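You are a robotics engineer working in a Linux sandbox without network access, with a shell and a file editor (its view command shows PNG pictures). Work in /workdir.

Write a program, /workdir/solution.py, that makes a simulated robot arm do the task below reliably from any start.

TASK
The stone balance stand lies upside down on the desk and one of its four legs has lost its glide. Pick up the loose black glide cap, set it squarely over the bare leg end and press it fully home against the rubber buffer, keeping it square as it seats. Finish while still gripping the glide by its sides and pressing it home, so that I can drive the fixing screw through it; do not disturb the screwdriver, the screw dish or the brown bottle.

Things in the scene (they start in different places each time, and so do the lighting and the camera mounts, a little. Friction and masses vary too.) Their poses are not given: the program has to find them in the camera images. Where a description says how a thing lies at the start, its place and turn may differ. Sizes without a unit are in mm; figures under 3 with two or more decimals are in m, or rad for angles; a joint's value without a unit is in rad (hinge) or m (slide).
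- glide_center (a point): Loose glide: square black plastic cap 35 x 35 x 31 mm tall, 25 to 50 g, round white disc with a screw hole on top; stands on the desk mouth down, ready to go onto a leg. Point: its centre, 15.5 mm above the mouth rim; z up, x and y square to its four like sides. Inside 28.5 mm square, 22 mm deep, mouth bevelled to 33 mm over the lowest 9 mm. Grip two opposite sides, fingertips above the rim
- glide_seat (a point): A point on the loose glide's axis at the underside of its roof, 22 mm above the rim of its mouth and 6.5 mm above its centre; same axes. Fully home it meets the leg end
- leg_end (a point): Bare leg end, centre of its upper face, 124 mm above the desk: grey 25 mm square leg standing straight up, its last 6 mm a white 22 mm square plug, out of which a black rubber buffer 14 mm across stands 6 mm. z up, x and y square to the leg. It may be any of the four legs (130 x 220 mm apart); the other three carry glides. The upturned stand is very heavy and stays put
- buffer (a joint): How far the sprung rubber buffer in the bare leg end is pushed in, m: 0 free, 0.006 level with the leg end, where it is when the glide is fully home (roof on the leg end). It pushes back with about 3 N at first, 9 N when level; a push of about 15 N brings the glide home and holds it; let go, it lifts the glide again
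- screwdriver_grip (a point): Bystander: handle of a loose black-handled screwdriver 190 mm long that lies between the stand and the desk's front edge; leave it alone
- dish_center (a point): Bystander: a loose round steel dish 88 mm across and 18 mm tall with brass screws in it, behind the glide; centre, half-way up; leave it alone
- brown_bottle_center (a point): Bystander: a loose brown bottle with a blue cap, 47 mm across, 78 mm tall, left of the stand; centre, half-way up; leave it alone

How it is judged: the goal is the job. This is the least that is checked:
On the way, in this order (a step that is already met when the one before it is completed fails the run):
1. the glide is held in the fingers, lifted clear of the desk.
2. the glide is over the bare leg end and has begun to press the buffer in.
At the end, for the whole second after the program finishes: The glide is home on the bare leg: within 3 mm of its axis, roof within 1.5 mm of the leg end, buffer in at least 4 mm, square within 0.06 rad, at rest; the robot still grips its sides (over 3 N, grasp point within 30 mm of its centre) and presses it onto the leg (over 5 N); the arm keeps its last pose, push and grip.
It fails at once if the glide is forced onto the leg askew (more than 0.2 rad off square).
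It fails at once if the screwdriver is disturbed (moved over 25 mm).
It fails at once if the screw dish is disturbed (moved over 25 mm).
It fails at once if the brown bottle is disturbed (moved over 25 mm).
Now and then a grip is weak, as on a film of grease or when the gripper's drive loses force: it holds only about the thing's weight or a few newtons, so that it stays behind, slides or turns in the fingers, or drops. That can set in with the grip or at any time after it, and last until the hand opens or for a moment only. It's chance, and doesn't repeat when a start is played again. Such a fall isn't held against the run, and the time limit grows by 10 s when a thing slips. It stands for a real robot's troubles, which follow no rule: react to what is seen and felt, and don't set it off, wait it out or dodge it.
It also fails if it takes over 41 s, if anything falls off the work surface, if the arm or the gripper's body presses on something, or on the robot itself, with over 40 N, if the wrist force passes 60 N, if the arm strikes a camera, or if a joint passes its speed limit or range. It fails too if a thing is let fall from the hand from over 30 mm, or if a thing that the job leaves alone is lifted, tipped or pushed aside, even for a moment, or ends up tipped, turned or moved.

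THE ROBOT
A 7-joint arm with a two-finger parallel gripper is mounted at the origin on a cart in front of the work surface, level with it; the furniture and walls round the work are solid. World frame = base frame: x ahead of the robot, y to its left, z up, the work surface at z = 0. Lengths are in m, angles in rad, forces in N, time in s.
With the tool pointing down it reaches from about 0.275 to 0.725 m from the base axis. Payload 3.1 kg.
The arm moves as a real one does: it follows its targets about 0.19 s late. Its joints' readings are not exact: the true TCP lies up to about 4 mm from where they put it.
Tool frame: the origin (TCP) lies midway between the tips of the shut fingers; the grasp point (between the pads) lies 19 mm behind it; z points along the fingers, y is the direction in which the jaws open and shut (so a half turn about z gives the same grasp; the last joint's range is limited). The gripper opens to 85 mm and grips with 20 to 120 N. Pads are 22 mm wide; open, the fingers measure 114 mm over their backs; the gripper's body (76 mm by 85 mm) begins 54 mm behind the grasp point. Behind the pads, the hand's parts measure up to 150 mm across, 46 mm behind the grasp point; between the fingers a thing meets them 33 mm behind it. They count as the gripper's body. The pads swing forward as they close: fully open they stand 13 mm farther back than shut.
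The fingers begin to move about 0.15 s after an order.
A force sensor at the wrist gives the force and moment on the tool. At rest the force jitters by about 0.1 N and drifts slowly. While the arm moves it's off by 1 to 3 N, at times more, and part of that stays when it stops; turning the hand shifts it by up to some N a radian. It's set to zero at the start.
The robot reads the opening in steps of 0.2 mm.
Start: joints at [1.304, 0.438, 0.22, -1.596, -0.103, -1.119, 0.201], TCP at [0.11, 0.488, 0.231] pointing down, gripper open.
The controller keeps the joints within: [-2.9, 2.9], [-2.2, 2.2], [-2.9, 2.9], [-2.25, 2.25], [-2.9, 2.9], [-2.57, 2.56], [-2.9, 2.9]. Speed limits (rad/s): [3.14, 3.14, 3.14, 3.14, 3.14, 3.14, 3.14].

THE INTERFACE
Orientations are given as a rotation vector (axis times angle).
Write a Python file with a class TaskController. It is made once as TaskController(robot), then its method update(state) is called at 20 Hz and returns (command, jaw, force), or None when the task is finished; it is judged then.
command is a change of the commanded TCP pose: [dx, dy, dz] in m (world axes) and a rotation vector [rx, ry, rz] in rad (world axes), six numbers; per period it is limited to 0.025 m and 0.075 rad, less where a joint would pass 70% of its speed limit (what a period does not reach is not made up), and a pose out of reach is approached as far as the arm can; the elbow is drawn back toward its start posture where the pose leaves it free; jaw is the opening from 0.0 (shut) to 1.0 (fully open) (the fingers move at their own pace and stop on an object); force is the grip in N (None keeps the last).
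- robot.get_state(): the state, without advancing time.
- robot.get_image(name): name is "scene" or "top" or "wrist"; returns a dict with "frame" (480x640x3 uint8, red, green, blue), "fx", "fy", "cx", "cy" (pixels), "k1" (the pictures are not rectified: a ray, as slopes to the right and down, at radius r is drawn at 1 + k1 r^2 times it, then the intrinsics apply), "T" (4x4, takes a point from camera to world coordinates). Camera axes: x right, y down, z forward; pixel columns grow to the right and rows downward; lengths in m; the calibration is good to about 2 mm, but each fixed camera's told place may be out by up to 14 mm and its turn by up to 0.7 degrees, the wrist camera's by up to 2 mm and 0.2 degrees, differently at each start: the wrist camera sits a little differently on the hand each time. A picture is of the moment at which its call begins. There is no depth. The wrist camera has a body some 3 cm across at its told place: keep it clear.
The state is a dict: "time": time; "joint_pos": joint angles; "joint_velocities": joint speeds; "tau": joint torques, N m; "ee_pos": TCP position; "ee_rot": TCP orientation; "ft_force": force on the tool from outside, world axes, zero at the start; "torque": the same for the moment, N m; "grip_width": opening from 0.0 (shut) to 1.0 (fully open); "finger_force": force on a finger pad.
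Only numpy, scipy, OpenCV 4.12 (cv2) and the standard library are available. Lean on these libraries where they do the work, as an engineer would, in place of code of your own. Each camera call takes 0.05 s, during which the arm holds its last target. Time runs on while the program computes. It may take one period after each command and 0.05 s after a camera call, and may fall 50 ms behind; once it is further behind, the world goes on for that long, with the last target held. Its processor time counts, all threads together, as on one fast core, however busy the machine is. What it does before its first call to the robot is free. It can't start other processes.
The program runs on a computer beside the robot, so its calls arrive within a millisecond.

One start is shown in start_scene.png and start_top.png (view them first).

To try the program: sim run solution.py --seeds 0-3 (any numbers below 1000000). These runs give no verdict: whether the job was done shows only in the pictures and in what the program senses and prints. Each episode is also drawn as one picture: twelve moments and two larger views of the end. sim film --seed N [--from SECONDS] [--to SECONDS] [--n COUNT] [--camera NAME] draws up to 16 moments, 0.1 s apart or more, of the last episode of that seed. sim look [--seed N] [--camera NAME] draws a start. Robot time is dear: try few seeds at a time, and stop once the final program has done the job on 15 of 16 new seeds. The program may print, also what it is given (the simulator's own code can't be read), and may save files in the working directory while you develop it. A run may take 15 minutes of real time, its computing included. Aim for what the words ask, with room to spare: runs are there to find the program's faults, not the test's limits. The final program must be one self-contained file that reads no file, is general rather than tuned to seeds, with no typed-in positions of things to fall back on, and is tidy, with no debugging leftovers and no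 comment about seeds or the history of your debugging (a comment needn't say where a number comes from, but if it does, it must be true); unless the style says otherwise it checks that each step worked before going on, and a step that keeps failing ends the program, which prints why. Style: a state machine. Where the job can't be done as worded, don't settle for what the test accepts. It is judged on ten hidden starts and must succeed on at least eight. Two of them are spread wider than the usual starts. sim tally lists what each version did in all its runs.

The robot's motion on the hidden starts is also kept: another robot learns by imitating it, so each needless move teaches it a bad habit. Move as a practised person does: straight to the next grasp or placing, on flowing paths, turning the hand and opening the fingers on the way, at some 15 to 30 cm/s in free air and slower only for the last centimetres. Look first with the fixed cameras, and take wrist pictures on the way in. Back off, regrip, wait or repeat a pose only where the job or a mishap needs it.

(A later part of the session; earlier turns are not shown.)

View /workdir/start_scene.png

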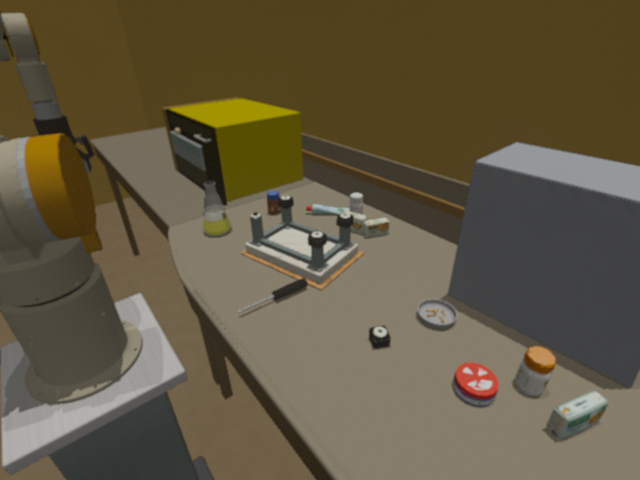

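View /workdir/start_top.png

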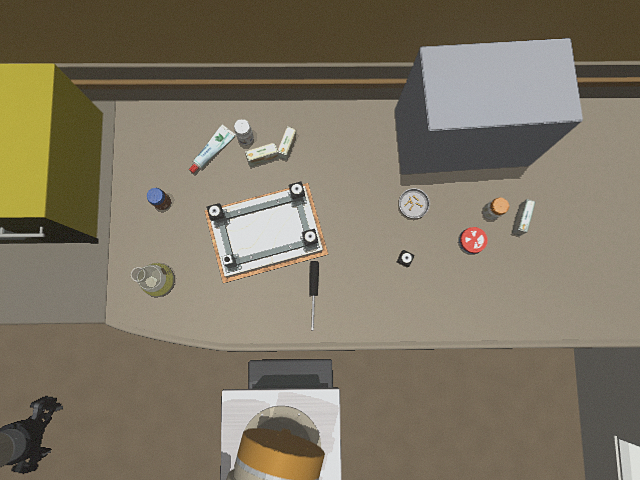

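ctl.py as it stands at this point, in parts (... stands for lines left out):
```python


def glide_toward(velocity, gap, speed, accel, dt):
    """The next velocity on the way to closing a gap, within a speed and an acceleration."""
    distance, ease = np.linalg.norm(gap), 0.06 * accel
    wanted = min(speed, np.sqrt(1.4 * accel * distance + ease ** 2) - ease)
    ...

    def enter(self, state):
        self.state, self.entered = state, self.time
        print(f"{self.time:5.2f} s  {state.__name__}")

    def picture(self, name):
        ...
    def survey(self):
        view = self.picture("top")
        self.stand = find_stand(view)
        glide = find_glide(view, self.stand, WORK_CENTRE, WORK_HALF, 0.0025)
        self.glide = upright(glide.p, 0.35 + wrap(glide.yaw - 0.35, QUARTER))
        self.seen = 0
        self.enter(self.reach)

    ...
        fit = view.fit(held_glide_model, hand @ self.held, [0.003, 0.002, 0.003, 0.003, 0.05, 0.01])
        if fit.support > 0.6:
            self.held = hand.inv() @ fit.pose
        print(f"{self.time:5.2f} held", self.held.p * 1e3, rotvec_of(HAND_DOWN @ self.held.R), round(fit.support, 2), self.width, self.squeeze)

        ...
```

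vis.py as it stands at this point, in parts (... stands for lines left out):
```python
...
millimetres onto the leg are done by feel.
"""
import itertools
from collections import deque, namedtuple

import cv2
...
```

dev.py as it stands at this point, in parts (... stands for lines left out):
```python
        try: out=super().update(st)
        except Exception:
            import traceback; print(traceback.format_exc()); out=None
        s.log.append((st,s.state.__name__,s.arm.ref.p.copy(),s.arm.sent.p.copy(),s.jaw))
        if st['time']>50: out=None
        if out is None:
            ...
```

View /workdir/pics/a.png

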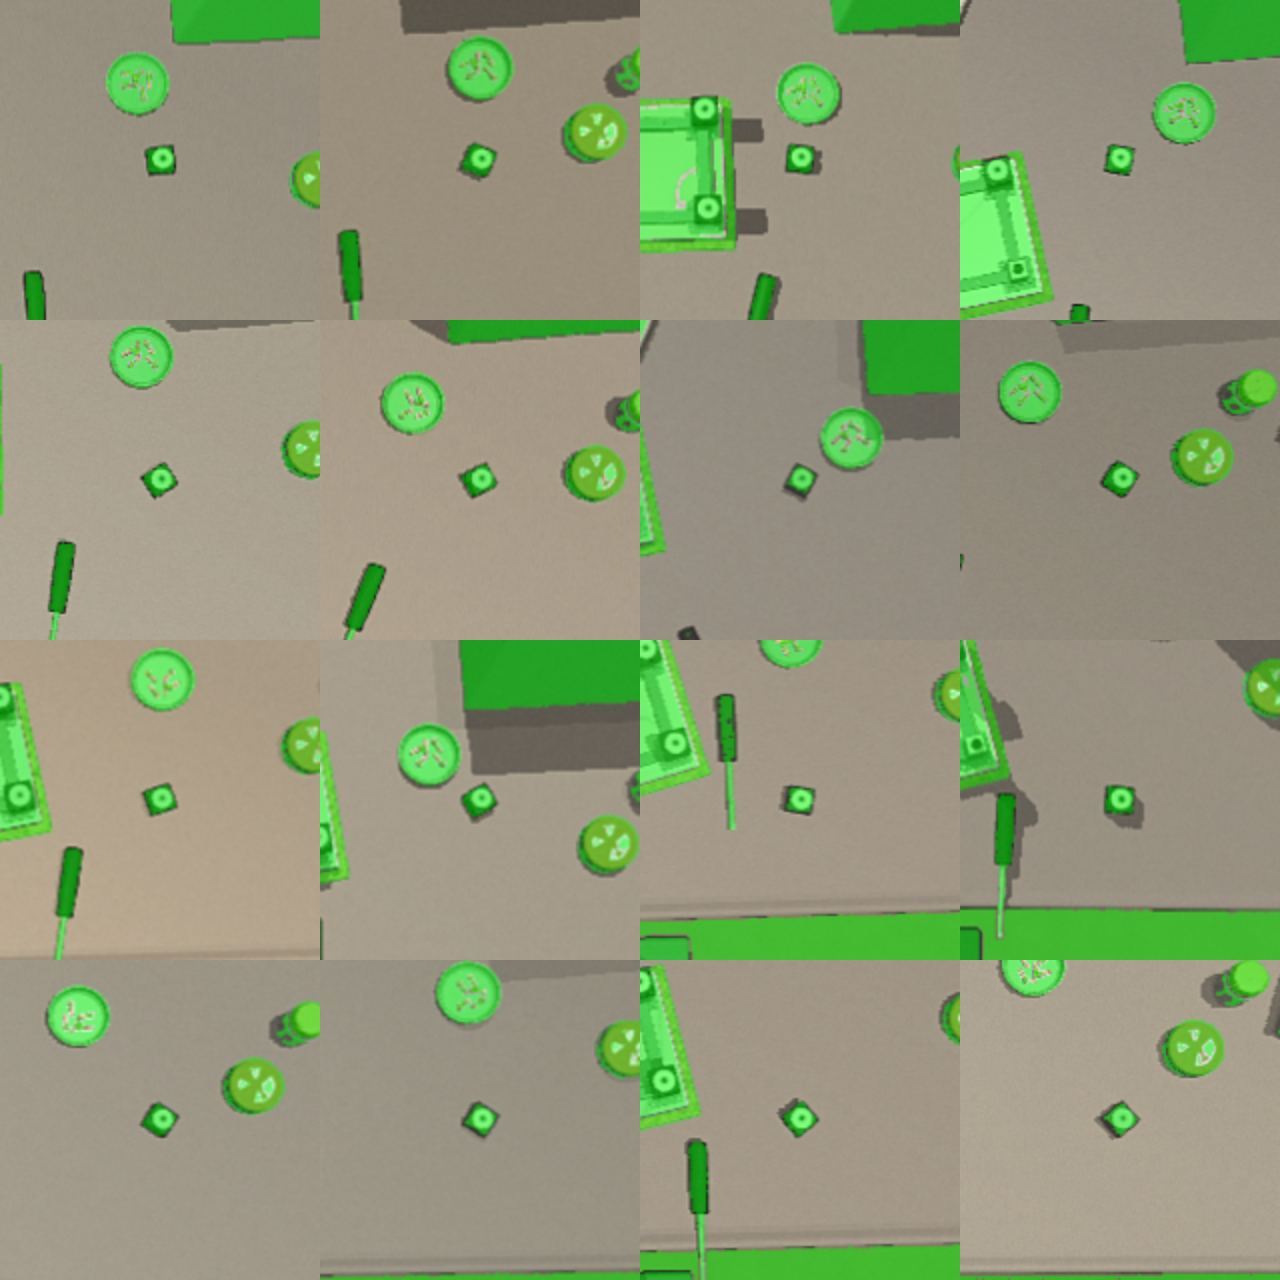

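```bash
cd /workdir; cat > ctl.py <<'E'


# ---------------------------------------------------------------- motion

PERIOD = 0.05
MAX_STEP, MAX_TURN = 0.0245, 0.074          # just inside what one command may ask
ARM_DELAY, ARM_EASE = 0.108, 0.053          # the arm's response: a delay and two equal lags
INNER_REACH = 0.33
HAND_DOWN = np.diag([1.0, -1.0, -1.0])      # tool axes of a hand that points down at yaw 0


def steer(velocity, gap, speed, accel, dt):
    """The next velocity on the way to closing a gap, within a speed and an acceleration."""
    distance, ease = np.linalg.norm(gap), 0.06 * accel
    wanted = min(speed, np.sqrt(1.4 * accel * distance + ease ** 2) - ease)
    return velocity + limited(gap * wanted / (distance + 1e-12) - velocity, accel * dt)


def round_the_base(here, gap):
    """Bend a level move that would pass too close to the robot's base."""
    radius = np.linalg.norm(here)
    keep_out = min(INNER_REACH, radius, np.linalg.norm(here + gap))
    bearing = wrap(np.arctan2(gap[1], gap[0]) - np.arctan2(-here[1], -here[0]))
    tangent = np.arcsin(keep_out / radius)
    if abs(bearing) >= tangent or gap @ gap <= radius ** 2 - keep_out ** 2:
        return gap
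    return turn(UP * (np.copysign(tangent, bearing) - bearing))[:2, :2] @ gap


class Arm:
    """Leads a smooth reference pose toward a goal and turns it into commands."""

    def __init__(self, time, hand):
        self.time, self.ref, self.sent = time, hand, hand
        self.velocity, self.spin = np.zeros(3), np.zeros(3)
        self.trim = np.zeros(6)             # how far the hand settles from where it is sent
        self.recent = deque(maxlen=12)

    def learn_trim(self, time, hand):
        """Compare the hand with where the commands so far should have brought it by now."""
        pending = np.zeros(6)
        for sent_at, command in self.recent:
            age = max(0.0, time - sent_at - ARM_DELAY) / ARM_EASE
            pending += command * (1 + age) * np.exp(-age)
        error = np.r_[hand.p - self.sent.p, rotvec_of(hand.R @ self.sent.R.T)] + pending
        rate = 0.3 / (1 + (pending / np.repeat([0.012, 0.03], 3)) ** 2)
        self.trim += rate * (error - self.trim)

    def move(self, time, goal, speed=0.27, climb=0.22):
        dt = np.clip(time - self.time, PERIOD, 2 * PERIOD) / 5
        for _ in range(5):
            gap = goal.p - self.ref.p
            level = round_the_base(self.ref.p[:2], gap[:2])
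            self.velocity[:2] = steer(self.velocity[:2], level, speed, 0.7, dt)
            self.velocity[2:] = steer(self.velocity[2:], gap[2:], climb, 0.9, dt)
            self.spin = steer(self.spin, rotvec_of(goal.R @ self.ref.R.T), 0.7, 2.5, dt)
            self.ref = Pose(self.ref.p + self.velocity * dt, turn(self.spin * dt) @ self.ref.R)

    def halt_at(self, pose):
        self.ref, self.velocity, self.spin = pose, np.zeros(3), np.zeros(3)

    def command(self, time):
        step = limited(self.ref.p - self.trim[:3] - self.sent.p, MAX_STEP)
        twist = limited(rotvec_of(turn(-self.trim[3:]) @ self.ref.R @ self.sent.R.T), MAX_TURN)
        self.time, self.sent = time, Pose(self.sent.p + step, turn(twist) @ self.sent.R)
        self.recent.append((time, np.r_[step, twist]))
        return np.r_[step, twist]


# ---------------------------------------------------------------- the task

JAW_SPAN, JAW_OPEN = 0.085, 0.055
GRIP_FORCE, PUSH = 70.0, 19.0
TIP_ABOVE_RIM = 0.007
GRASP = Pose(UP * (GLIDE_RIM + TIP_ABOVE_RIM), HAND_DOWN)       # the hand in the glide's frame
CRUISE_Z = 0.207                            # from here the leg end shows past the held glide
OVER_STAND_Z = 0.17
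MAX_TRIES = 4

# Points on the outside of the open hand, in the tool frame.
FINGER_POINTS = np.array([[x, side * y, 0.0] for x in (-0.013, 0, 0.013)
                          for y in (0.034, 0.042, 0.05) for side in (-1, 1)])
BULKY_POINTS = np.array([[0, 0.075, -0.055], [0, -0.075, -0.055], [0.04, 0, -0.073], [-0.04, 0, -0.073],
                         [0.08, -0.012, -0.12], [0.11, -0.012, -0.12]])


class GiveUp(Exception):
    """The job cannot go on; the message says why."""


class TaskController:
    """survey -> reach -> grip -> carry -> insert -> press; the other states mend mishaps."""

    def __init__(self, robot):
        self.robot = robot
        self.arm = None
        self.state, self.entered = self.survey, 0.0
        self.jaw = JAW_SPAN
        self.last_picture = 0.0
        self.tries = Counter()
        self.stand = self.overview = None
        self.glide = None                   # where the loose glide stands, turned as it will be gripped
        self.held = self.gripped = None     # the glide in the tool frame: now, and when it was gripped
        self.glide_seen = self.leg_seen = self.held_missed = 0
        self.on_leg = False
        self.pickup = self.facing = self.shift = None
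        self.force_zero = np.zeros(3)
        self.pushes = deque(maxlen=8)

    def update(self, state):
        self.time = state["time"]
        self.hand = Pose(np.array(state["ee_pos"]), turn(state["ee_rot"]))
        self.force = np.array(state["ft_force"]) - self.force_zero
        self.width, self.squeeze = state["grip_width"] * JAW_SPAN, state["finger_force"]
        self.arm = self.arm or Arm(self.time, self.hand)
        if self.state != self.press and np.linalg.norm(self.force) < 4:
            self.arm.learn_trim(self.time, self.hand)
        try:
            self.state()
        except GiveUp as reason:
            print(f"{self.time:5.2f} s  stopped: {reason}")
            return None
        if self.state is None:
            return None
        return self.arm.command(self.time), self.jaw / JAW_SPAN, GRIP_FORCE

    # ------------------------------------------------------------ helpers

    def enter(self, state):
        self.state, self.entered = state, self.time
        print(f"{self.time:5.2f} s  {state.__name__}")

    def retry(self, trouble, state):
        self.tries[trouble] += 1
        if self.tries[trouble] >= MAX_TRIES:
            raise GiveUp(f"{trouble}, {MAX_TRIES} times")
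        print(f"{self.time:5.2f} s  {trouble}")
        self.enter(state)

    def waited(self, seconds):
        return self.time - self.entered > seconds

    def picture_due(self):
        return self.time - self.last_picture > 0.13

    def picture(self, camera):
        view = View(self.robot.get_image(camera))
        self.time = self.last_picture = self.time + PERIOD
        return view

    def holding(self):
        return abs(self.width - 2 * GLIDE_HALF) < 0.004

    def choose_grasp(self, glide):
        """Turn the glide's frame to the pair of sides that leaves the hand the most room."""
        clutter, view = clutter_map(self.overview, glide.p), self.overview
        radial = np.arctan2(glide.p[1], glide.p[0])

        def cost(pose):
            hand = pose @ GRASP
            fingers, bulk = (view.sample(clutter, view.project(hand.apply(points) + self.shift)[None]).mean()
                             for points in (FINGER_POINTS, BULKY_POINTS[-2:]))
            crowding = max(0.0, 0.04 - self.stand.leg_gap(hand.apply(BULKY_POINTS)))
            twist = wrap(pose.yaw - radial)
            return 15 * fingers + 1.5 * bulk + 200 * crowding + abs(twist - 0.6) + 100 * (abs(twist) > 2.2)

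        return min((glide.nudged(np.r_[0, 0, 0, UP * k * QUARTER]) for k in range(4)), key=cost)

    def home(self):
        """The hand's pose with the glide home on the leg; a tilt within the noise is left alone."""
        glide = self.stand.pose @ self.facing
        tilt = rotvec_of(HAND_DOWN @ self.held.R)[1]
        held = Pose(self.held.p, HAND_DOWN @ turn([0, tilt if abs(tilt) > 0.03 else 0, 0]))
        return glide @ held.inv()

    def slid(self):
        """How far the glide has moved in the fingers since it was gripped: (m, rad)."""
        return np.linalg.norm(self.held.p - self.gripped.p), np.linalg.norm(rotvec_of(self.held.R @ self.gripped.R.T))

    # ------------------------------------------------------------ wrist pictures

    def look_at_glide(self, view):
        guess = self.glide
        if not self.glide_seen:
            guess = find_glide(view, self.stand, guess.p, 0.06, 0.001)
            if guess is None:
                return
            guess = upright(guess.p, self.glide.yaw + wrap(guess.yaw - self.glide.yaw, QUARTER))
        fit = view.fit(glide_model, guess, [0.005, 0.005, 0.002, 1e-4, 1e-4, 0.2])
        if fit.support > 0.7:
            self.glide, self.glide_seen = fit.pose, self.glide_seen + 1

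    def look_at_held(self, view):
        """Follow the glide in the fingers, where it can slide and turn about the jaw axis."""
        sigma = [0.003, 0.002, 0.003, 0.002, 0.08, 0.01]
        guess = self.hand @ self.held
        fit = view.fit(held_glide_model, guess, sigma)
        if fit.support < 0.8:
            for step in ([0, 0, -0.005, 0, 0, 0], [0, 0, 0.005, 0, 0, 0], [0, 0, 0, 0, 0.2, 0], [0, 0, 0, 0, -0.2, 0]):
                other = view.fit(held_glide_model, guess.nudged(np.array(step)), sigma, (8, 3))
                fit = max(fit, other, key=lambda f: f.support)
                if fit.support >= 0.8:
                    break
        self.held_missed = 0 if fit.support > 0.6 else self.held_missed + 1
        if not self.held_missed:
            self.held = self.hand.inv() @ fit.pose

    def look_at_leg(self, view):
        tool = self.hand.inv()
        eye, rim = tool.apply(view.pose.p), self.held.apply(np.array([GLIDE_HALF + 0.001, 0, GLIDE_RIM]))

        def visible(points):
            """Not behind the held glide or the fingers."""
            ray = tool.apply(points) - eye
            passes = eye + ray * (rim[2] - eye[2]) / ray[:, 2:]
            return passes[:, 0] > np.interp(abs(passes[:, 1]), [0.035, 0.06], [rim[0], -0.005])

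        known = guess = self.stand.pose
        if not (view.shows(guess.p, 50) and visible(guess.p[None])[0]):
            return
        if not self.leg_seen:
            guess = Pose(view.find(BUFFER, guess.p + 0.003 * UP, 0.05, 0.001, 1)[0][1] - 0.003 * UP, guess.R)
        others = guess.apply(self.stand.others)
        if (view.shows(others, 30) & visible(others)).any():
            sigma = [0.005, 0.005, 0.003, 1e-4, 1e-4, 0.03]
        else:
            sigma = [0.005, 0.005, 1e-4, 1e-4, 1e-4, 0.005]     # the leg end alone tells its depth poorly
        fit = view.fit(self.stand.model, guess, sigma, visible=visible)
        if fit.support > 0.6:
            point = (fit.pose.p + known.p) / 2 if self.leg_seen else fit.pose.p
            self.stand.pose, self.leg_seen = upright(point, fit.pose.yaw), self.leg_seen + 1

    # ------------------------------------------------------------ states of the job

    def survey(self):
        view = self.overview = self.picture("top")
        self.stand = find_stand(view)
        glide = self.stand and find_glide(view, self.stand, WORK_CENTRE, WORK_HALF, 0.0025)
        if glide is None:
            return self.retry("the top camera does not show the stand and the glide", self.survey)
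        self.shift = np.zeros(3)
        self.glide, self.glide_seen = self.choose_grasp(glide), 0
        self.enter(self.reach)

    def reach(self):
        """Sweep over the stand and down onto the glide, in a funnel that narrows with height."""
        away = np.linalg.norm((self.glide.p - self.hand.p)[:2])
        if away < 0.16 and self.hand.p[2] > self.glide.p[2] + 0.02 and self.picture_due():
            self.look_at_glide(self.picture("wrist"))
        if away < 0.35:
            self.jaw = JAW_OPEN
        grasp, ref = self.glide @ GRASP, self.arm.ref
        miss = np.linalg.norm((grasp.p - ref.p)[:2]) + 0.03 * abs(wrap(grasp.yaw - ref.yaw))
        funnel = grasp.p[2] + np.interp(miss, [0.003, 0.008, 0.06, 0.25], [0.0, 0.04, 0.09, 0.21])
        over_stand = min(np.interp(self.stand.distance(ref.p), [0.08, 0.12], [OVER_STAND_Z + 0.02, 0.0]),
                         np.interp(miss, [0.004, 0.03], [0.0, 0.2]))
        z = max(funnel, over_stand, 0.0 if self.glide_seen else grasp.p[2] + 0.09)
        self.arm.move(self.time, Pose(np.r_[grasp.p[:2], min(z, CRUISE_Z + 0.02)], grasp.R),
                      climb=np.interp(ref.p[2] - grasp.p[2], [0.01, 0.05], [0.08, 0.22]))
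        gap = self.hand.p - grasp.p
        if np.linalg.norm(self.force) > 15:
            self.arm.halt_at(Pose(self.hand.p + 0.005 * UP, ref.R))
            self.retry("the hand met something on the way to the glide", self.search)
        elif np.linalg.norm(gap[:2]) < 0.003 and gap[2] < 0.007:
            self.enter(self.grip)
        elif self.waited(7):
            self.retry("the hand did not get to the glide", self.search)

    def grip(self):
        self.jaw = 0.0
        self.arm.move(self.time, self.glide @ GRASP, climb=0.08)
        if self.holding() and self.squeeze > 10 or self.waited(0.9):
            if not self.holding():
                return self.retry("the fingers missed the glide", self.search)
            self.held = Pose((self.hand.inv() @ self.glide).p * [1, 0, 1], HAND_DOWN)
            self.look_at_held(self.picture("wrist"))
            self.gripped, self.pickup = self.held, self.hand
            self.face_leg()
            self.enter(self.press if self.on_leg else self.carry)

    def face_leg(self):
        """Pick the quarter turn on the leg that is nearest to the hand's, within the wrist's range."""
        end = self.stand.pose
        radial = np.arctan2(end.p[1], end.p[0])
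        yaw = min(np.arange(4) * QUARTER, key=lambda yaw: abs(wrap(end.yaw + yaw - self.hand.yaw))
                  + 100 * (abs(wrap(end.yaw + yaw - radial)) > 2.4))
        self.facing = upright(-GLIDE_SEAT * UP, yaw)
        if not self.leg_seen and self.glide.p[2] < 0.025:       # the arm's height error, as seen at the desk
            self.stand.pose = upright(np.r_[end.p[:2], LEG_HEIGHT + self.glide.p[2] + GLIDE_RIM], end.yaw)

    def carry(self):
        """Arch up and over to just above the leg end, watching the glide and then the leg."""
        if not self.holding():
            return self.retry("the glide left the fingers", self.search)
        if self.picture_due():
            view = self.picture("wrist")
            self.look_at_held(view)
            print("   held", self.hand.p, self.held.p*1e3, self.slid(), self.held_missed, self.width, self.squeeze)
            if self.hand.p[2] > OVER_STAND_Z:
                self.look_at_leg(view)
                print("   leg", self.stand.pose.p, self.stand.pose.yaw, self.leg_seen)
        if self.held_missed > 1 or self.slid()[0] > 0.012 or self.slid()[1] > 0.3:
            return self.retry("the glide slipped in the fingers", self.put_back)
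        home, ref = self.home(), self.arm.ref
        lifted = ref.p[2] - self.pickup.p[2]
        leash = 1.0 if ref.p[2] > OVER_STAND_Z - 0.02 else np.interp(lifted, [0.008, 0.04, 0.12], [0.0, 0.03, 0.1])
        level = self.pickup.p[:2] + limited((home.p - self.pickup.p)[:2], leash)
        miss = np.linalg.norm((home.p - ref.p)[:2])
        z = CRUISE_Z if self.leg_seen < 2 else min(CRUISE_Z, home.p[2] + np.interp(miss, [0.002, 0.02], [0.03, 0.1]))
        self.arm.move(self.time, Pose(np.r_[level, z], home.R if lifted > 0.04 else ref.R))
        if self.leg_seen >= 2 and np.linalg.norm((home.p - self.hand.p)[:2]) < 0.002 and miss < 0.001 \
                and ref.p[2] < home.p[2] + 0.05:
            self.shift = np.zeros(3)
            self.enter(self.insert)
        elif self.waited(7):
            raise GiveUp("the wrist camera does not show the bare leg" if self.leg_seen < 2
                         else "the hand does not get over the bare leg")

    def insert(self):
        """Lower the mouth over the leg end, giving way to the bevel, until the buffer is near."""
        if not self.holding():
            return self.retry("the glide left the fingers", self.search)
        if self.picture_due():
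            self.look_at_held(self.picture("wrist"))
        home = self.home()
        height = self.hand.p[2] - home.p[2]
        print(f"{self.time:5.2f}", (self.hand.p - home.p) * 1e3, (self.arm.ref.p - home.p) * 1e3, self.force, self.squeeze, self.slid())
        if height > 0.027:                  # still in the air
            self.force_zero += 0.4 * self.force
        elif np.linalg.norm(self.force[:2]) > 3:
            self.shift[:2] += limited(self.force[:2] * 6e-5, 0.0005)
        if self.held_missed > 1 or self.force[2] > 12 and height > 0.009:
            self.arm.halt_at(Pose(self.hand.p + 0.003 * UP, self.arm.ref.R))
            self.leg_seen = 0
            self.pickup = Pose(self.hand.p, self.hand.R)
            return self.retry("the glide caught on the leg", self.carry)
        self.arm.move(self.time, Pose(home.p + self.shift - 0.002 * UP, home.R),
                      climb=np.interp(self.arm.ref.p[2] - home.p[2], [0.008, 0.028, 0.05], [0.03, 0.05, 0.15]))
        if self.arm.ref.p[2] < home.p[2] + 0.003:
            self.enter(self.press)

    def press(self):
        """Lead the hand by less and less as the push builds, until it rests on the hard stop."""
        push, home = self.force[2], self.home()
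        height = self.hand.p[2] - home.p[2]
        print(f"{self.time:5.2f}", (self.hand.p - home.p) * 1e3, (self.arm.ref.p - home.p) * 1e3, self.force, self.squeeze, self.slid())
        lead = np.interp(push, [0, 9, PUSH, 2 * PUSH], [0.006, 0.004, 0.0003, -0.004])
        point = np.r_[self.arm.ref.p[:2], self.hand.p[2] - lead]
        if np.linalg.norm(self.force[:2]) > 5:
            point[:2] += limited(self.force[:2] * 2e-5, 0.0002)
        self.arm.halt_at(Pose(point, self.arm.ref.R))
        self.pushes.append((push, self.hand.p[2]))
        if self.picture_due():
            self.look_at_held(self.picture("wrist"))
        if not self.holding():
            return self.retry("the glide left the fingers", self.search)
        if self.slid()[0] > 0.003 and self.held.p[2] < self.gripped.p[2] or height < -0.005:
            self.arm.halt_at(Pose(self.hand.p, self.arm.ref.R))
            return self.retry("the fingers slid down the glide", self.regrip)
        forces, heights = np.array(self.pushes).T
        if self.waited(0.4) and forces.min() > 15 and forces.max() < 30 and np.ptp(heights) < 0.0002 \
                and forces[-1] > forces[0] - 2:
            if height > 0.004:
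                raise GiveUp("stuck")
            print(f"{self.time:5.2f} s  home: pressing with {push:.1f} N, gripping with {self.squeeze:.0f} N, "
                  f"{1e3 * height:+.1f} mm from the height expected")
            self.state = None
        elif self.waited(4):
            raise GiveUp("no steady push")

    # ------------------------------------------------------------ states for mishaps

    def regrip(self):
        self.jaw = JAW_OPEN
        if self.width > 0.045:
            self.glide = Pose(BUFFER_TRAVEL * UP, np.eye(3)) @ self.stand.pose @ self.facing
            self.arm.move(self.time, self.glide @ GRASP, climb=0.08)
            if np.linalg.norm(self.hand.p - (self.glide @ GRASP).p) < 0.004:
                self.on_leg = True
                self.enter(self.grip)

    def put_back(self):
        self.arm.move(self.time, self.arm.ref)
        self.picture("wrist")
        if self.waited(1): raise GiveUp("put back")

    def search(self):
        self.arm.move(self.time, self.arm.ref)
        self.picture("wrist")
        if self.waited(1): self.picture("top"); raise GiveUp("search")
E
python3 - <<'E'
s=open('vis.py').read()
s=s.replace("import deque, namedtuple","import Counter, deque, namedtuple")
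s=s.replace('''

WORK_CENTRE''','''
    def leg_gap(self, points):
        """The least distance from some points to the four legs' axes."""
        ends = np.vstack([self.others, np.zeros(3)])
        offset = self.pose.inv().apply(points)[:, None] - ends
        offset[..., 2] = offset[..., 2].clip(0)
        return np.linalg.norm(offset, axis=-1).min()


WORK_CENTRE''')
open('vis.py','w').write(s)
s=open('dev.py').read()
s=s.replace("s.state.__name__","getattr(s.state,'__name__','done')")
open('dev.py','w').write(s)
E
cat vis.py ctl.py dev.py > run.py; sim run run.py --seeds 0,6,9
```

```text
seed 0: ran (16.24 s, 0.19 s of it while the program computed)
  peaks (forces smoothed over 0.04 s; joint_speed as a share of its limit): {'wrist_N': 55.63, 'joint_speed': 0.24}
  printed:
     0.05 s  reach
     4.89 s  grip
     5.29 s  carry
       held [ 0.5752 -0.3254  0.0082] [ -0.044    0.5963 -12.5898] (np.float64(0.0003681214310240917), np.float64(0.002909184516571877)) 0 0.03360983606557377 71.05404138565063
       held [ 0.5749 -0.3246  0.0161] [ -0.0416   0.5828 -12.9238] (np.float64(4.3599603069537376e-05), np.float64(0.0010647200280076798)) 0 0.034780327868852455 6.145759262144566
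       held [ 0.5709 -0.3209  0.0519] [ -0.0671   0.5861 -12.8675] (np.float64(0.00010241140429986162), np.float64(0.001940373289099726)) 0 0.034780327868852455 6.026822738349438
       held [ 0.5612 -0.3032  0.0953] [ -0.0861   0.5832 -12.8217] (np.float64(0.0001518710438769049), np.float64(0.0020481919179119092)) 0 0.034780327868852455 6.032148934900761
       held [ 0.5514 -0.273   0.1391] [ -0.096    0.5872 -12.8143] (np.float64(0.00016251196908918748), np.float64(0.0026734564438397343)) 0 0.034780327868852455 6.032001301646233
       held [ 0.5391 -0.243   0.1773] [ -0.0731   0.5779 -12.8539] (np.float64(0.00011836261136572286), np.float64(0.002731014183210112)) 0 0.034780327868852455 6.031564436852932
       leg [ 0.4544 -0.0358  0.1248] -2.9809444684998696 0
       held [ 0.5184 -0.1962  0.1997] [ -0.0577   0.5597 -12.9124] (np.float64(7.142691482726287e-05), np.float64(0.002288406708401167)) 0 0.034780327868852455 6.033626943826675
       leg [ 0.4544 -0.0358  0.1248] -2.9809444684998696 0
       held [ 0.4988 -0.1462  0.2078] [  0.0616   0.5436 -12.9889] (np.float64(0.00010401643951527879), np.float64(0.004179151288996612)) 0 0.034780327868852455 6.0335103794932365
       leg [ 0.4544 -0.0358  0.1248] -2.9809444684998696 0
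       held [ 0.4802 -0.0996  0.2087] [  0.0441   0.5291 -13.0277] (np.float64(0.00011879779235896647), np.float64(0.003027766303107846)) 0 0.034780327868852455 6.0339803248643875
       leg [ 0.4544 -0.0358  0.1248] -2.9809444684998696 0
       held [ 0.4669 -0.0667  0.2081] [ -0.0843   0.5396 -12.8718] (np.float64(0.0001231071549965056), np.float64(0.002672419913228727)) 0 0.034780327868852455 6.033507138490677
       leg [ 0.4544 -0.0358  0.1248] -2.9809444684998696 0
       held [ 0.4588 -0.0462  0.2051] [ -0.0826   0.5426 -12.8771] (np.float64(0.00011714303661346869), np.float64(0.0029848149506312744)) 0 0.034780327868852455 6.033720597624779
       leg [ 0.4457 -0.0389  0.1246] -2.970453006331602 1
       held [ 0.4539 -0.0385  0.2042] [ -0.0519   0.5376 -12.9245] (np.float64(7.773489728550275e-05), np.float64(0.0021288118406434992)) 0 0.034780327868852455 6.033706404268742
       leg [ 0.4457 -0.039   0.1247] -2.969888065648575 2
       held [ 0.4492 -0.0367  0.2038] [ -0.0075   0.5383 -12.9826] (np.float64(6.811328085617278e-05), np.float64(0.0021953946828415466)) 0 0.034780327868852455 6.033093519508839
       leg [ 0.4457 -0.0391  0.1247] -2.969733438429125 3
       held [ 0.4493 -0.0369  0.1872] [ -0.1088   0.5412 -12.8579] (np.float64(0.00014595950969447714), np.float64(0.0022417656746540724)) 0 0.034780327868852455 6.031816229224205
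       leg [ 0.4457 -0.039   0.1248] -2.970214852122861 4
       held [ 0.4463 -0.0367  0.1578] [ -0.1341   0.5529 -12.786 ] (np.float64(0.0002112661845290607), np.float64(0.003130407326339533)) 0 0.034780327868852455 6.033380851149559
       held [ 0.4467 -0.0424  0.1421] [ -0.0175   0.5442 -12.948 ] (np.float64(5.69708704722644e-05), np.float64(0.002483230642533867)) 0 0.034780327868852455 6.033496633172035
       held [ 0.459  -0.0707  0.1491] [ -0.0499   0.5474 -12.8893] (np.float64(9.125369914219398e-05), np.float64(0.003529991388300099)) 0 0.034780327868852455 6.034657023847103
       held [ 0.4784 -0.1118  0.1762] [ -0.0539   0.5395 -12.8917] (np.float64(9.573914081128429e-05), np.float64(0.002432706870803101)) 0 0.034780327868852455 6.0331616923213005
       leg [ 0.4457 -0.039   0.1248] -2.970214852122861 4
       held [ 0.4873 -0.135   0.1941] [ -0.0599   0.5474 -12.8423] (np.float64(0.00013267728507972327), np.float64(0.004069289711186605)) 0 0.034780327868852455 6.0330139473080635
       leg [ 0.4457 -0.039   0.1248] -2.970214852122861 4
       held [ 0.4867 -0.1331  0.2013] [ -0.0741   0.5427 -12.8282] (np.float64(0.0001513689233691325), np.float64(0.0030997959425222202)) 0 0.034780327868852455 6.033211871981621
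       leg [ 0.4457 -0.039   0.1248] -2.970214852122861 4
       held [ 0.4749 -0.1046  0.2068] [ -0.06     0.5322 -12.8868] (np.float64(0.0001059021960775916), np.float64(0.0029464720115505937)) 0 0.034780327868852455 6.033247858285904
       leg [ 0.4457 -0.039   0.1248] -2.970214852122861 4
       held [ 0.4615 -0.0718  0.2072] [ -0.0576   0.5338 -12.916 ] (np.float64(8.692356991987706e-05), np.float64(0.0028986201729232835)) 0 0.034780327868852455 6.033701375126839
       leg [ 0.4457 -0.039   0.1248] -2.970214852122861 4
       held [ 0.4537 -0.0518  0.2023] [  0.003    0.5193 -13.0017] (np.float64(9.522810544787304e-05), np.float64(0.003091625088596132)) 0 0.034780327868852455 6.032479964196682
       leg [ 0.4457 -0.0389  0.1248] -2.9712892907010526 5
       held [ 0.4498 -0.042   0.1807] [ -0.0549   0.5241 -12.9204] (np.float64(9.16840658880403e-05), np.float64(0.002832788885646042)) 0 0.034780327868852455 6.03283166885376
       leg [ 0.4456 -0.0389  0.1248] -2.971032116859641 6
    10.14 s  insert
    10.19 [-0.051   0.3504 53.6461] [ 0.4343 -0.9788 34.6978] [-0.7779 -0.2658 -0.2328] 6.034571640193462 (np.float64(9.16840658880403e-05), np.float64(0.002832788885646042))
    10.29 [ 0.2544  0.2378 48.6989] [ 0.6913 -1.6094 31.3241] [-0.7392 -0.623   0.5833] 6.033747978508472 (np.float64(6.714064597895481e-05), np.float64(0.002639980416129628))
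    10.34 [ 0.0485 -0.8885 39.1773] [ 0.2262 -0.5267 24.8131] [ 0.7929 -2.0562 -1.3527] 6.0341063886880875 (np.float64(6.714064597895481e-05), np.float64(0.002639980416129628))
    10.39 [-0.121  -1.3372 35.4455] [ 0.1263 -0.2941 22.3766] [ 0.2733 -0.4961 -0.3174] 6.034376285970211 (np.float64(6.714064597895481e-05), np.float64(0.002639980416129628))
    10.49 [ 0.2015 -1.5432 31.7921] [ 0.0541 -0.1234 20.0864] [0.301  0.329  0.7994] 6.033850684762001 (np.float64(9.111277375852895e-05), np.float64(0.00284714268183896))
    10.54 [-0.6862 -1.0099 24.569 ] [ 0.0146 -0.0333 15.8778] [ 1.042  -0.9726  0.0365] 6.034286990761757 (np.float64(9.111277375852895e-05), np.float64(0.00284714268183896))
    10.59 [-1.0107 -0.7701 22.0006] [ 0.0079 -0.0179 13.9839] [ 0.0687 -0.4986  0.3004] 6.033916287124157 (np.float64(9.111277375852895e-05), np.float64(0.00284714268183896))
    10.69 [-0.6525 -0.6441 19.7891] [ 0.0228 -0.0368 12.2473] [ 0.5576 -1.7485  0.1369] 6.033746637403965 (np.float64(7.103941000349961e-05), np.float64(0.002782485191164398))
    10.74 [-0.54   -0.4059 15.2548] [ 0.0061 -0.0098  8.8226] [ 0.5776 -1.3016  0.1894] 6.034158580005169 (np.float64(7.103941000349961e-05), np.float64(0.002782485191164398))
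    10.79 [-0.5918 -0.3572 13.5115] [ 0.0033 -0.0053  7.2815] [-0.9308 -1.3834  0.2343] 6.033545695245266 (np.float64(7.103941000349961e-05), np.float64(0.002782485191164398))
    10.89 [-0.3002 -0.2947 11.7806] [-0.0126  0.028   5.7259] [ 0.2126 -1.1019 -0.3972] 6.033616103231907 (np.float64(9.05495703939354e-05), np.float64(0.003278021534064116))
    10.89 s  press
    10.94 [-0.3351 -0.1976  8.2056] [-0.0034  0.0075  2.7259] [ 0.5305 -1.0477 -0.3521] 6.033958084881306 (np.float64(9.05495703939354e-05), np.float64(0.003278021534064116))
    10.99 [-0.4095 -0.1713  6.7999] [-0.0034  0.0075  2.2056] [-0.1306 -0.5931 -0.2944] 6.033590622246265 (np.float64(9.05495703939354e-05), np.float64(0.003278021534064116))
    11.04 [-0.2432 -0.1699  5.4369] [-0.0034  0.0075  0.7999] [-0.0191 -0.9469  1.1898] 6.205187067389488 (np.float64(9.05495703939354e-05), np.float64(0.003278021534064116))
    11.14 [-0.2461 -0.1749  3.223 ] [-0.0222  0.0305  0.023 ] [-1.1292 -0.4008  4.3596] 74.80935394763947 (np.float64(0.00027489142438910685), np.float64(0.002367681607815885))
    11.19 [-0.236  -0.1747  2.2732] [-0.0222  0.0305 -1.8082] [-1.1823  0.1354  4.9467] 74.92541134357452 (np.float64(0.00027489142438910685), np.float64(0.002367681607815885))
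    11.24 [-0.2231 -0.171   1.401 ] [-0.0222  0.0305 -2.6276] [-1.3822  0.2854  5.9822] 75.08508861064911 (np.float64(0.00027489142438910685), np.float64(0.002367681607815885))
    11.34 [-0.1979 -0.1774  0.5248] [-0.0079  0.0258 -2.0233] [-1.4999  0.3465  7.7266] 75.30601859092712 (np.float64(0.001512838427100938), np.float64(0.003384154106124935))
    11.39 [-0.1865 -0.1825 -0.2041] [-0.0079  0.0258 -3.7582] [-3.3288  3.515  31.9926] 78.58405709266663 (np.float64(0.001512838427100938), np.float64(0.003384154106124935))
    11.44 [-0.1408 -0.1966 -0.2158] [-0.0079  0.0258  2.4363] [-6.3063  2.9842 28.8648] 78.084157705307 (np.float64(0.001512838427100938), np.float64(0.003384154106124935))
    11.54 [-0.1358 -0.1499 -0.229 ] [-0.1453  0.1356  1.7211] [-8.1135  4.4256 36.7468] 79.2826384305954 (np.float64(0.0015196841225096536), np.float64(0.002784976264333832))
    11.59 [-0.1424 -0.1515 -0.2313] [-0.3075  0.2241  3.4874] [-7.8695  4.7126 36.2999] 79.24388587474823 (np.float64(0.0015196841225096536), np.float64(0.002784976264333832))
    11.64 [-0.1454 -0.1567 -0.2298] [-0.4649  0.3183  3.3839] [-7.9422  4.4397 36.4589] 79.25538182258606 (np.float64(0.0015196841225096536), np.float64(0.002784976264333832))
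    11.74 [-0.1795 -0.1546 -0.1286] [-0.6362  0.3981  3.4597] [-1.7131  1.6638 16.24  ] 76.80858492851257 (np.float64(0.0015568986844396563), np.float64(0.002608999726759535))
    11.79 [-0.2244 -0.1529 -0.1014] [-0.6362  0.3981 -1.4498] [-0.5222  1.0087 10.3246] 76.01758897304535 (np.float64(0.0015568986844396563), np.float64(0.002608999726759535))
    11.84 [-0.2298 -0.147  -0.1033] [-0.6362  0.3981 -3.6113] [-0.911   0.7397 10.8447] 75.93875706195831 (np.float64(0.0015568986844396563), np.float64(0.002608999726759535))
    11.94 [-0.1779 -0.2086 -0.1522] [-0.6017  0.3506 -3.4288] [-2.5328  3.5276 21.8284] 77.01005458831787 (np.float64(0.0015474842127775137), np.float64(0.002805271960294803))
    11.99 [-0.1551 -0.2167 -0.2108] [-0.6017  0.3506  0.1879] [-6.7665  5.9568 38.906 ] 79.15644586086273 (np.float64(0.0015474842127775137), np.float64(0.002805271960294803))
    12.04 [-0.1461 -0.218  -0.2197] [-0.737   0.4698  3.7892] [-7.3917  6.6868 42.5153] 79.67194497585297 (np.float64(0.0015474842127775137), np.float64(0.002805271960294803))
    12.14 [-0.1731 -0.1813 -0.2006] [-0.9077  0.6443  3.7994] [-7.2997  6.4447 41.3547] 79.62505459785461 (np.float64(0.0015677596841031077), np.float64(0.0029506228475818484))
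    12.19 [-0.1879 -0.1742 -0.145 ] [-1.0537  0.7732  3.7994] [-2.4289  4.2939 25.2285] 77.8285700082779 (np.float64(0.0015677596841031077), np.float64(0.0029506228475818484))
    12.24 [-0.2151 -0.1787 -0.0991] [-1.0537  0.7732  0.9646] [ 1.1596  2.3284 11.5464] 76.07715010643005 (np.float64(0.0015677596841031077), np.float64(0.0029506228475818484))
    12.34 [-0.1924 -0.2138 -0.1007] [-1.0124  0.742  -3.1754] [1.5504 1.9505 9.0693] 75.77464878559113 (np.float64(0.0015493356763933265), np.float64(0.0028523367364571206))
    12.39 [-0.1956 -0.2096 -0.104 ] [-1.0124  0.742  -4.0751] [1.6667 1.9314 9.054 ] 75.75229167938232 (np.float64(0.0015493356763933265), np.float64(0.0028523367364571206))
    12.44 [-0.1835 -0.2168 -0.1309] [-1.0124  0.742  -4.084 ] [ 0.1967  3.1248 15.3334] 76.35781288146973 (np.float64(0.0015493356763933265), np.float64(0.0028523367364571206))
    12.54 [-0.1595 -0.1969 -0.3078] [-1.0293  0.786  -1.8473] [-8.2979  8.9567 51.0069] 80.72877287864685 (np.float64(0.0014913676194401254), np.float64(0.0023798659781166234))
    12.59 [-0.155  -0.2044 -0.3182] [-1.1653  0.9327  3.6922] [-9.4652  9.6208 54.3861] 81.23276889324188 (np.float64(0.0014913676194401254), np.float64(0.0023798659781166234))
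    12.64 [-0.1542 -0.2007 -0.3191] [-1.3055  1.0752  3.6818] [-9.2971  9.6958 55.0466] 81.25078797340393 (np.float64(0.0014913676194401254), np.float64(0.0023798659781166234))
    12.74 [-0.169  -0.2202 -0.043 ] [-1.4408  1.1876  3.8746] [-2.1439  5.9145 29.5235] 78.36096346378326 (np.float64(0.00168285164404459), np.float64(0.0022200639450082552))
    12.79 [-0.191  -0.2218  0.0165] [-1.4836  1.3059  2.0386] [ 2.2326  3.8843 12.7766] 76.20996415615082 (np.float64(0.00168285164404459), np.float64(0.0022200639450082552))
    12.84 [-0.2063 -0.2266  0.0639] [-1.4836  1.3059 -2.5862] [2.9424 3.1701 8.8561] 75.75968205928802 (np.float64(0.00168285164404459), np.float64(0.0022200639450082552))
    12.94 [-0.1756 -0.2277 -0.0971] [-1.4531  1.3111 -4.1163] [2.9849 3.1379 8.7638] 75.76460301876068 (np.float64(0.0015369120577436136), np.float64(0.002290016456688373))
    12.99 [-0.161  -0.2219 -0.1522] [-1.4531  1.3111 -4.1496] [ 0.6744  4.1426 18.5903] 76.70321345329285 (np.float64(0.0015369120577436136), np.float64(0.002290016456688373))
    13.04 [-0.1342 -0.2261 -0.2109] [-1.4531  1.3111 -0.6038] [-3.7329  5.6184 37.1754] 78.91871988773346 (np.float64(0.0015369120577436136), np.float64(0.002290016456688373))
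    13.14 [-0.1652 -0.221  -0.2258] [-1.559   1.4435  3.6138] [-4.9895  6.5096 43.1876] 79.77919042110443 (np.float64(0.0015477231386714174), np.float64(0.0026982587506557414))
    13.19 [-0.1703 -0.223  -0.225 ] [-1.6588  1.5737  3.7742] [-4.9742  6.5978 42.7595] 79.77161228656769 (np.float64(0.0015477231386714174), np.float64(0.0026982587506557414))
    13.24 [-0.169  -0.217  -0.2088] [-1.7583  1.7057  3.775 ] [-3.7637  5.8191 38.1131] 79.5255446434021 (np.float64(0.0015477231386714174), np.float64(0.0026982587506557414))
    13.34 [-0.2236 -0.1824 -0.0311] [-1.8284  1.8153  3.8187] [4.8796 1.2099 8.5487] 75.83885192871094 (np.float64(0.0015749000333870938), np.float64(0.0031775654359928107))
    13.39 [-0.2266 -0.1639  0.2723] [-1.7308  1.8395 -4.1314] [5.4757 0.0949 8.4914] 75.79397141933441 (np.float64(0.0015749000333870938), np.float64(0.0031775654359928107))
    13.44 [-0.2303 -0.1619  0.3857] [-1.6213  1.8414 -3.8407] [4.8258 0.0904 8.4853] 75.78463017940521 (np.float64(0.0015749000333870938), np.float64(0.0031775654359928107))
    13.54 [-0.1206 -0.2383 -0.0763] [-1.5654  1.7625 -3.6919] [ 2.0857  0.7929 14.3052] 76.2712973356247 (np.float64(0.0016123681564677666), np.float64(0.003188938165446967))
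    13.59 [-0.0826 -0.262  -0.1381] [-1.5654  1.7625 -2.1134] [-2.9588  4.7545 34.2306] 79.02318477630615 (np.float64(0.0016123681564677666), np.float64(0.003188938165446967))
    13.64 [-0.0735 -0.2682 -0.1682] [-1.6246  1.8576  3.0088] [-5.1223  5.7138 45.5111] 80.23448824882507 (np.float64(0.0016123681564677666), np.float64(0.003188938165446967))
    13.74 [-0.1382 -0.1711 -0.2153] [-1.7881  2.0634  3.7836] [-4.5668  5.4579 43.8171] 80.13748347759247 (np.float64(0.0015642308556344264), np.float64(0.00334337985333598))
    13.79 [-0.154  -0.1714 -0.174 ] [-1.8794  2.1725  3.7847] [-0.9641  2.9696 31.2891] 78.81226301193237 (np.float64(0.0015642308556344264), np.float64(0.00334337985333598))
    13.84 [-0.1771 -0.1542 -0.1048] [-1.8794  2.1725  2.3072] [ 4.2196  0.6108 14.1719] 76.61232769489288 (np.float64(0.0015642308556344264), np.float64(0.00334337985333598))
    13.94 [-0.1714 -0.1953  0.1108] [-1.8212  2.0943 -2.1429] [ 5.1363 -1.6055  8.6732] 75.90200901031494 (np.float64(0.0016125109281259359), np.float64(0.003260623585774897))
    13.99 [-0.1751 -0.1989  0.0509] [-1.7185  2.0622 -3.9618] [ 5.5169 -1.6822  8.8087] 75.90531527996063 (np.float64(0.0016125109281259359), np.float64(0.003260623585774897))
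    14.04 [-0.1787 -0.1987  0.0852] [-1.6081  2.0286 -3.9916] [ 5.2939 -1.3633  8.7264] 75.90265095233917 (np.float64(0.0016125109281259359), np.float64(0.003260623585774897))
    14.14 [-0.1008 -0.24   -0.1518] [-1.4981  1.9793 -3.9927] [-2.6728  2.9286 33.995 ] 78.6804986000061 (np.float64(0.0015955944500606369), np.float64(0.0031975586113816455))
    14.19 [-0.0943 -0.2598 -0.2033] [-1.4981  1.9793  2.9418] [-6.1431  5.5036 50.3106] 80.7304322719574 (np.float64(0.0015955944500606369), np.float64(0.0031975586113816455))
    14.24 [-0.0898 -0.2545 -0.1965] [-1.621   2.0893  3.7967] [-5.8087  5.3694 49.4646] 80.6958156824112 (np.float64(0.0015955944500606369), np.float64(0.0031975586113816455))
    14.34 [-0.1748 -0.1612 -0.137 ] [-1.797   2.2827  3.8108] [-0.4089  2.8402 32.1831] 78.80030393600464 (np.float64(0.0016019105024165593), np.float64(0.0036452960139704313))
    14.39 [-0.1949 -0.1464 -0.0629] [-1.797   2.2827  2.5466] [ 4.8119 -0.7323 14.0389] 76.49466812610626 (np.float64(0.0016019105024165593), np.float64(0.0036452960139704313))
    14.44 [-0.2384 -0.1154  0.0326] [-1.797   2.2827 -2.1985] [ 6.0752 -2.5573  8.4741] 75.89719891548157 (np.float64(0.0016019105024165593), np.float64(0.0036452960139704313))
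    14.54 [-0.1856 -0.2036 -0.0157] [-1.6212  2.1441 -4.113 ] [ 6.0846 -2.8813  8.5706] 75.9003746509552 (np.float64(0.0015738132389223627), np.float64(0.0032038226503106034))
    14.59 [-0.1603 -0.199   0.0075] [-1.4995  2.0865 -4.1111] [ 4.8885 -2.6224  8.8378] 75.86006283760071 (np.float64(0.0015738132389223627), np.float64(0.0032038226503106034))
    14.64 [-0.1085 -0.225  -0.1515] [-1.4018  2.034  -4.0285] [-1.8568  0.4087 28.1218] 78.05589616298676 (np.float64(0.0015738132389223627), np.float64(0.0032038226503106034))
    14.74 [-0.136  -0.1437 -0.2764] [-1.4405  2.1307  1.5678] [-7.3587  4.8285 52.4149] 81.17493331432343 (np.float64(0.001529620839659033), np.float64(0.0029601262000929977))
    14.79 [-0.1364 -0.1449 -0.2767] [-1.5877  2.2273  3.7236] [-7.5549  4.714  52.9217] 81.23520076274872 (np.float64(0.001529620839659033), np.float64(0.0029601262000929977))
    14.84 [-0.14   -0.1482 -0.2773] [-1.7388  2.3216  3.7233] [-7.5836  4.5843 52.8335] 81.23694777488708 (np.float64(0.001529620839659033), np.float64(0.0029601262000929977))
    14.94 [-0.1813 -0.1689 -0.0135] [-1.8971  2.3701  3.8539] [ 3.4258 -1.4112 16.2202] 76.79557621479034 (np.float64(0.001657940648970722), np.float64(0.0035758683977538215))
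    14.94 s  stopped: no steady push
    log 345380
seed 6: ran (11.76 s, 0.11 s of it while the program computed)
  peaks (forces smoothed over 0.04 s; joint_speed as a share of its limit): {'wrist_N': 27.44, 'joint_speed': 0.22}
  printed:
     0.05 s  reach
     4.66 s  grip
     5.06 s  carry
       held [ 0.6152 -0.2548  0.0058] [  1.5784   0.5079 -11.3886] (np.float64(0.0004615612675697348), np.float64(0.0014089079860106016)) 0 0.03360983606557377 70.81539809703827
       held [ 0.6139 -0.2533  0.012 ] [  1.4634   0.5187 -11.234 ] (np.float64(0.0006487509039238956), np.float64(0.0023519966869650567)) 0 0.03360983606557377 69.69952583312988
       held [ 0.6137 -0.2527  0.0511] [  1.4909   0.5154 -11.2699] (np.float64(0.0006045642833897315), np.float64(0.0023697946778535946)) 0 0.03360983606557377 69.70055758953094
       held [ 0.6065 -0.2345  0.0945] [  1.6129   0.4916 -11.4118] (np.float64(0.0004273005083252195), np.float64(0.0012974074271423055)) 0 0.03360983606557377 69.72300589084625
       held [ 0.5987 -0.2045  0.1386] [  1.7164   0.4692 -11.5356] (np.float64(0.0002849518070985948), np.float64(0.001448376594176183)) 0 0.03360983606557377 69.70887064933777
       held [ 0.5901 -0.1727  0.1768] [  1.6028   0.4844 -11.3884] (np.float64(0.0004520962673021133), np.float64(0.0010074353525769508)) 0 0.03360983606557377 69.71265256404877
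       leg [ 0.5473 -0.0157  0.1252] -2.916134033750015 0
       held [ 0.5753 -0.1244  0.1991] [  1.6466   0.4328 -11.4555] (np.float64(0.0003757670697404241), np.float64(0.0016666298595025928)) 0 0.03360983606557377 69.65848982334137
       leg [ 0.5478 -0.0159  0.1249] -2.923450064855462 1
       held [ 0.5617 -0.0782  0.2072] [  1.6858   0.4348 -11.5112] (np.float64(0.0003132690770870659), np.float64(0.0005566176237999477)) 0 0.03360983606557377 69.66278672218323
       leg [ 0.5478 -0.0159  0.125 ] -2.924296567885599 2
       held [ 0.5533 -0.0448  0.207 ] [  1.7241   0.435  -11.5646] (np.float64(0.0002563614471928464), np.float64(0.0005527800005047587)) 0 0.03360983606557377 69.70075607299805
       leg [ 0.5479 -0.0159  0.125 ] -2.9246739473194996 3
       held [ 0.5502 -0.0224  0.1981] [  1.6657   0.4492 -11.4748] (np.float64(0.000352030693211401), np.float64(0.0010378847046296766)) 0 0.03360983606557377 69.73680853843689
       leg [ 0.5479 -0.0159  0.125 ] -2.9250074300744555 4
       held [ 0.5479 -0.0128  0.1723] [  1.6863   0.4573 -11.4883] (np.float64(0.0003350220202972183), np.float64(0.00122595783150151)) 0 0.03360983606557377 69.75632786750793
       leg [ 0.5479 -0.0159  0.125 ] -2.9250074300744555 4
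       held [ 0.5463 -0.0155  0.1489] [  1.6785   0.4567 -11.4946] (np.float64(0.00033003133008540096), np.float64(0.0003226354955291014)) 0 0.03360983606557377 69.70294654369354
       held [ 0.5483 -0.0293  0.1418] [  1.6187   0.4599 -11.4103] (np.float64(0.0004257414708129709), np.float64(0.0016592961842505287)) 0 0.03360983606557377 69.6582019329071
       held [ 0.5574 -0.0644  0.163 ] [  1.5887   0.4807 -11.3631] (np.float64(0.0004802202010716999), np.float64(0.0009155390950333914)) 0 0.03360983606557377 69.6557468175888
       held [ 0.5622 -0.0772  0.1881] [  1.7179   0.4523 -11.5538] (np.float64(0.0002664822947109131), np.float64(0.0019275149656675218)) 0 0.03360983606557377 69.65595781803131
       leg [ 0.548  -0.0158  0.125 ] -2.924644219452261 5
       held [ 0.5612 -0.0628  0.2036] [  1.6807   0.4482 -11.4967] (np.float64(0.00032773913715447367), np.float64(0.001367688195636367)) 0 0.03360983606557377 69.67975080013275
       leg [ 0.548  -0.0159  0.1251] -2.925295400185591 6
       held [ 0.5521 -0.0334  0.2067] [  1.689    0.4467 -11.5183] (np.float64(0.00030516862697843925), np.float64(0.00029798548791212055)) 0 0.03360983606557377 69.68415856361389
       leg [ 0.548  -0.0159  0.1251] -2.9258415356098535 7
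       held [ 0.5492 -0.02    0.1985] [  1.6338   0.4585 -11.4292] (np.float64(0.00040354581079880684), np.float64(0.0013330471752397766)) 0 0.03360983606557377 69.68248844146729
       leg [ 0.548  -0.0159  0.1251] -2.925356265660297 8
     8.71 s  insert
     8.76 [ 0.1319  0.2666 70.3768] [ 0.0208 -0.105  42.2139] [-0.7116 -0.7818  0.3729] 69.68419075012207 (np.float64(0.00040354581079880684), np.float64(0.0013330471752397766))
     8.86 [ 0.459   0.6541 63.885 ] [ 0.0426 -0.049  36.852 ] [ 1.0921 -0.3828 -0.1278] 69.68396544456482 (np.float64(0.00037051532361655513), np.float64(0.0013393624213853593))
     8.91 [-0.2755  0.7155 50.2761] [ 0.0114 -0.0131 27.7009] [-0.205  -0.3171 -0.7271] 69.68394756317139 (np.float64(0.00037051532361655513), np.float64(0.0013393624213853593))
     8.96 [-0.3025  0.2984 44.9178] [ 0.0061 -0.007  24.4945] [-0.1337  0.4326 -0.2369] 69.68440175056458 (np.float64(0.00037051532361655513), np.float64(0.0013393624213853593))
     9.06 [ 0.2107 -0.2155 39.5307] [-0.0939 -0.0502 22.0559] [1.3303 0.6241 1.5361] 69.68404948711395 (np.float64(0.0005092528249289537), np.float64(0.001516671777254529))
     9.11 [-0.5646 -0.768  29.0029] [-0.0252 -0.0135 17.6503] [-0.8683  0.0133 -1.5782] 69.68456625938416 (np.float64(0.0005092528249289537), np.float64(0.001516671777254529))
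     9.16 [-0.8805 -0.9373 25.4548] [-0.0136 -0.0073 15.6678] [-0.1803 -0.5295  0.1057] 69.6844482421875 (np.float64(0.0005092528249289537), np.float64(0.001516671777254529))
     9.26 [-0.3537 -0.9682 22.7838] [ 0.0648  0.0297 13.907 ] [ 0.3348 -1.3156  0.5599] 69.68472182750702 (np.float64(0.000368225392301114), np.float64(0.003523097022858063))
     9.31 [-0.083  -0.8276 17.5547] [ 0.0173  0.008  10.3163] [ 1.0027 -0.4721  0.1981] 69.68524396419525 (np.float64(0.000368225392301114), np.float64(0.003523097022858063))
     9.36 [-0.1309 -0.7686 15.576 ] [0.0093 0.0043 8.7005] [ 0.6827 -0.6595 -0.4365] 69.6852296590805 (np.float64(0.000368225392301114), np.float64(0.003523097022858063))
     9.46 [ 0.2115 -0.6858 13.7987] [0.0615 0.0283 7.2296] [ 1.0535 -0.2826  0.0848] 69.68434631824493 (np.float64(0.0002933016867914577), np.float64(0.002115928958454039))
     9.51 [ 0.028  -0.5088  9.8431] [0.0164 0.0076 4.2296] [-0.0743 -0.4566 -0.6079] 69.68406915664673 (np.float64(0.0002933016867914577), np.float64(0.002115928958454039))
     9.51 s  press
     9.56 [-0.1032 -0.4549  8.3004] [0.0089 0.0041 2.7296] [ 0.0766 -0.7258 -0.128 ] 69.68333423137665 (np.float64(0.0002933016867914577), np.float64(0.002115928958454039))
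     9.61 [ 0.1027 -0.4167  6.8619] [0.0089 0.0041 2.3004] [ 0.555  -0.669   0.4634] 69.68480408191681 (np.float64(0.0002933016867914577), np.float64(0.002115928958454039))
     9.71 [ 0.1311 -0.3982  4.2538] [0.003  0.0083 0.976 ] [-0.7481  0.2638  4.9389] 70.09897112846375 (np.float64(0.00028311311955382234), np.float64(0.0015577101130402628))
     9.76 [ 0.1413 -0.4066  3.3611] [ 0.003   0.0083 -0.6486] [-0.9123 -0.023   6.4733] 70.2132797241211 (np.float64(0.00028311311955382234), np.float64(0.0015577101130402628))
     9.81 [ 0.1545 -0.4037  2.5564] [ 0.003   0.0083 -1.2004] [-1.1612  0.0101  7.5609] 70.3135746717453 (np.float64(0.00028311311955382234), np.float64(0.0015577101130402628))
     9.91 [ 0.0925 -0.422   0.5453] [-0.0614 -0.0134 -1.8354] [-1.7954  1.3327 14.2982] 71.4358440041542 (np.float64(0.00036819922450139587), np.float64(0.0015589074446955415))
     9.96 [ 0.1826 -0.4534  0.5329] [-0.0614 -0.0134 -1.4944] [-4.8217  1.8537 17.7853] 72.07725495100021 (np.float64(0.00036819922450139587), np.float64(0.0015589074446955415))
    10.01 [ 0.1877 -0.4646  0.4983] [-0.1578  0.0237 -0.2165] [-6.6088  3.0145 27.5228] 73.03223311901093 (np.float64(0.00036819922450139587), np.float64(0.0015589074446955415))
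    10.11 [ 0.1384 -0.4764  0.5302] [-0.3446  0.0801  2.148 ] [-6.1546  3.0909 26.5738] 72.97402203083038 (np.float64(0.00036899848237729267), np.float64(0.0011813698818495578))
    10.16 [ 0.1346 -0.4773  0.5284] [-0.4677  0.1419  1.9443] [-6.0065  2.9136 26.4477] 72.95511424541473 (np.float64(0.00036899848237729267), np.float64(0.0011813698818495578))
    10.21 [ 0.1361 -0.4744  0.5282] [-0.5879  0.2002  1.9139] [-6.0543  2.6906 26.4951] 72.95516341924667 (np.float64(0.00036899848237729267), np.float64(0.0011813698818495578))
    10.31 [ 0.1876 -0.4657  0.5999] [-0.6567  0.2694  1.9915] [-5.6749  2.4062 25.6998] 72.90845364332199 (np.float64(0.0002857959554230026), np.float64(0.0008835940095007407))
    10.36 [ 0.1844 -0.4632  0.5983] [-0.7702  0.3176  1.8162] [-5.5358  2.9633 25.295 ] 72.88549572229385 (np.float64(0.0002857959554230026), np.float64(0.0008835940095007407))
    10.41 [ 0.1893 -0.4736  0.6047] [-0.8809  0.3768  1.7229] [-5.054   2.8005 24.6755] 72.85615235567093 (np.float64(0.0002857959554230026), np.float64(0.0008835940095007407))
    10.46 s  home: pressing with 24.7 N, gripping with 73 N, +0.6 mm from the height expected
    log 320268
seed 9: ran (8.44 s, 0.14 s of it while the program computed)
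  peaks (forces smoothed over 0.04 s; joint_speed as a share of its limit): {'wrist_N': 15.11, 'joint_speed': 0.25}
  printed:
     0.05 s  reach
     5.09 s  grip
     5.49 s  carry
       held [ 0.61   -0.3682  0.0053] [  0.8684   0.5869 -11.1022] (np.float64(0.00023134461731553368), np.float64(0.0014290039323401086)) 0 0.03360983606557377 71.40090644359589
       held [ 0.6082 -0.366   0.009 ] [ 1.1233  0.5582 -8.1679] (np.float64(0.0028111859525256576), np.float64(0.0017588152484051293)) 0 0.034780327868852455 1.7984098568558693
     5.99 s  the glide left the fingers
     5.99 s  search
     7.14 s  stopped: search
    log 318691
seed 0 drawn, picture: /workdir/pics/film_30_0.png
seed 6 drawn, picture: /workdir/pics/film_30_6.png
seed 9 drawn, picture: /workdir/pics/film_30_9.png
3 run
```

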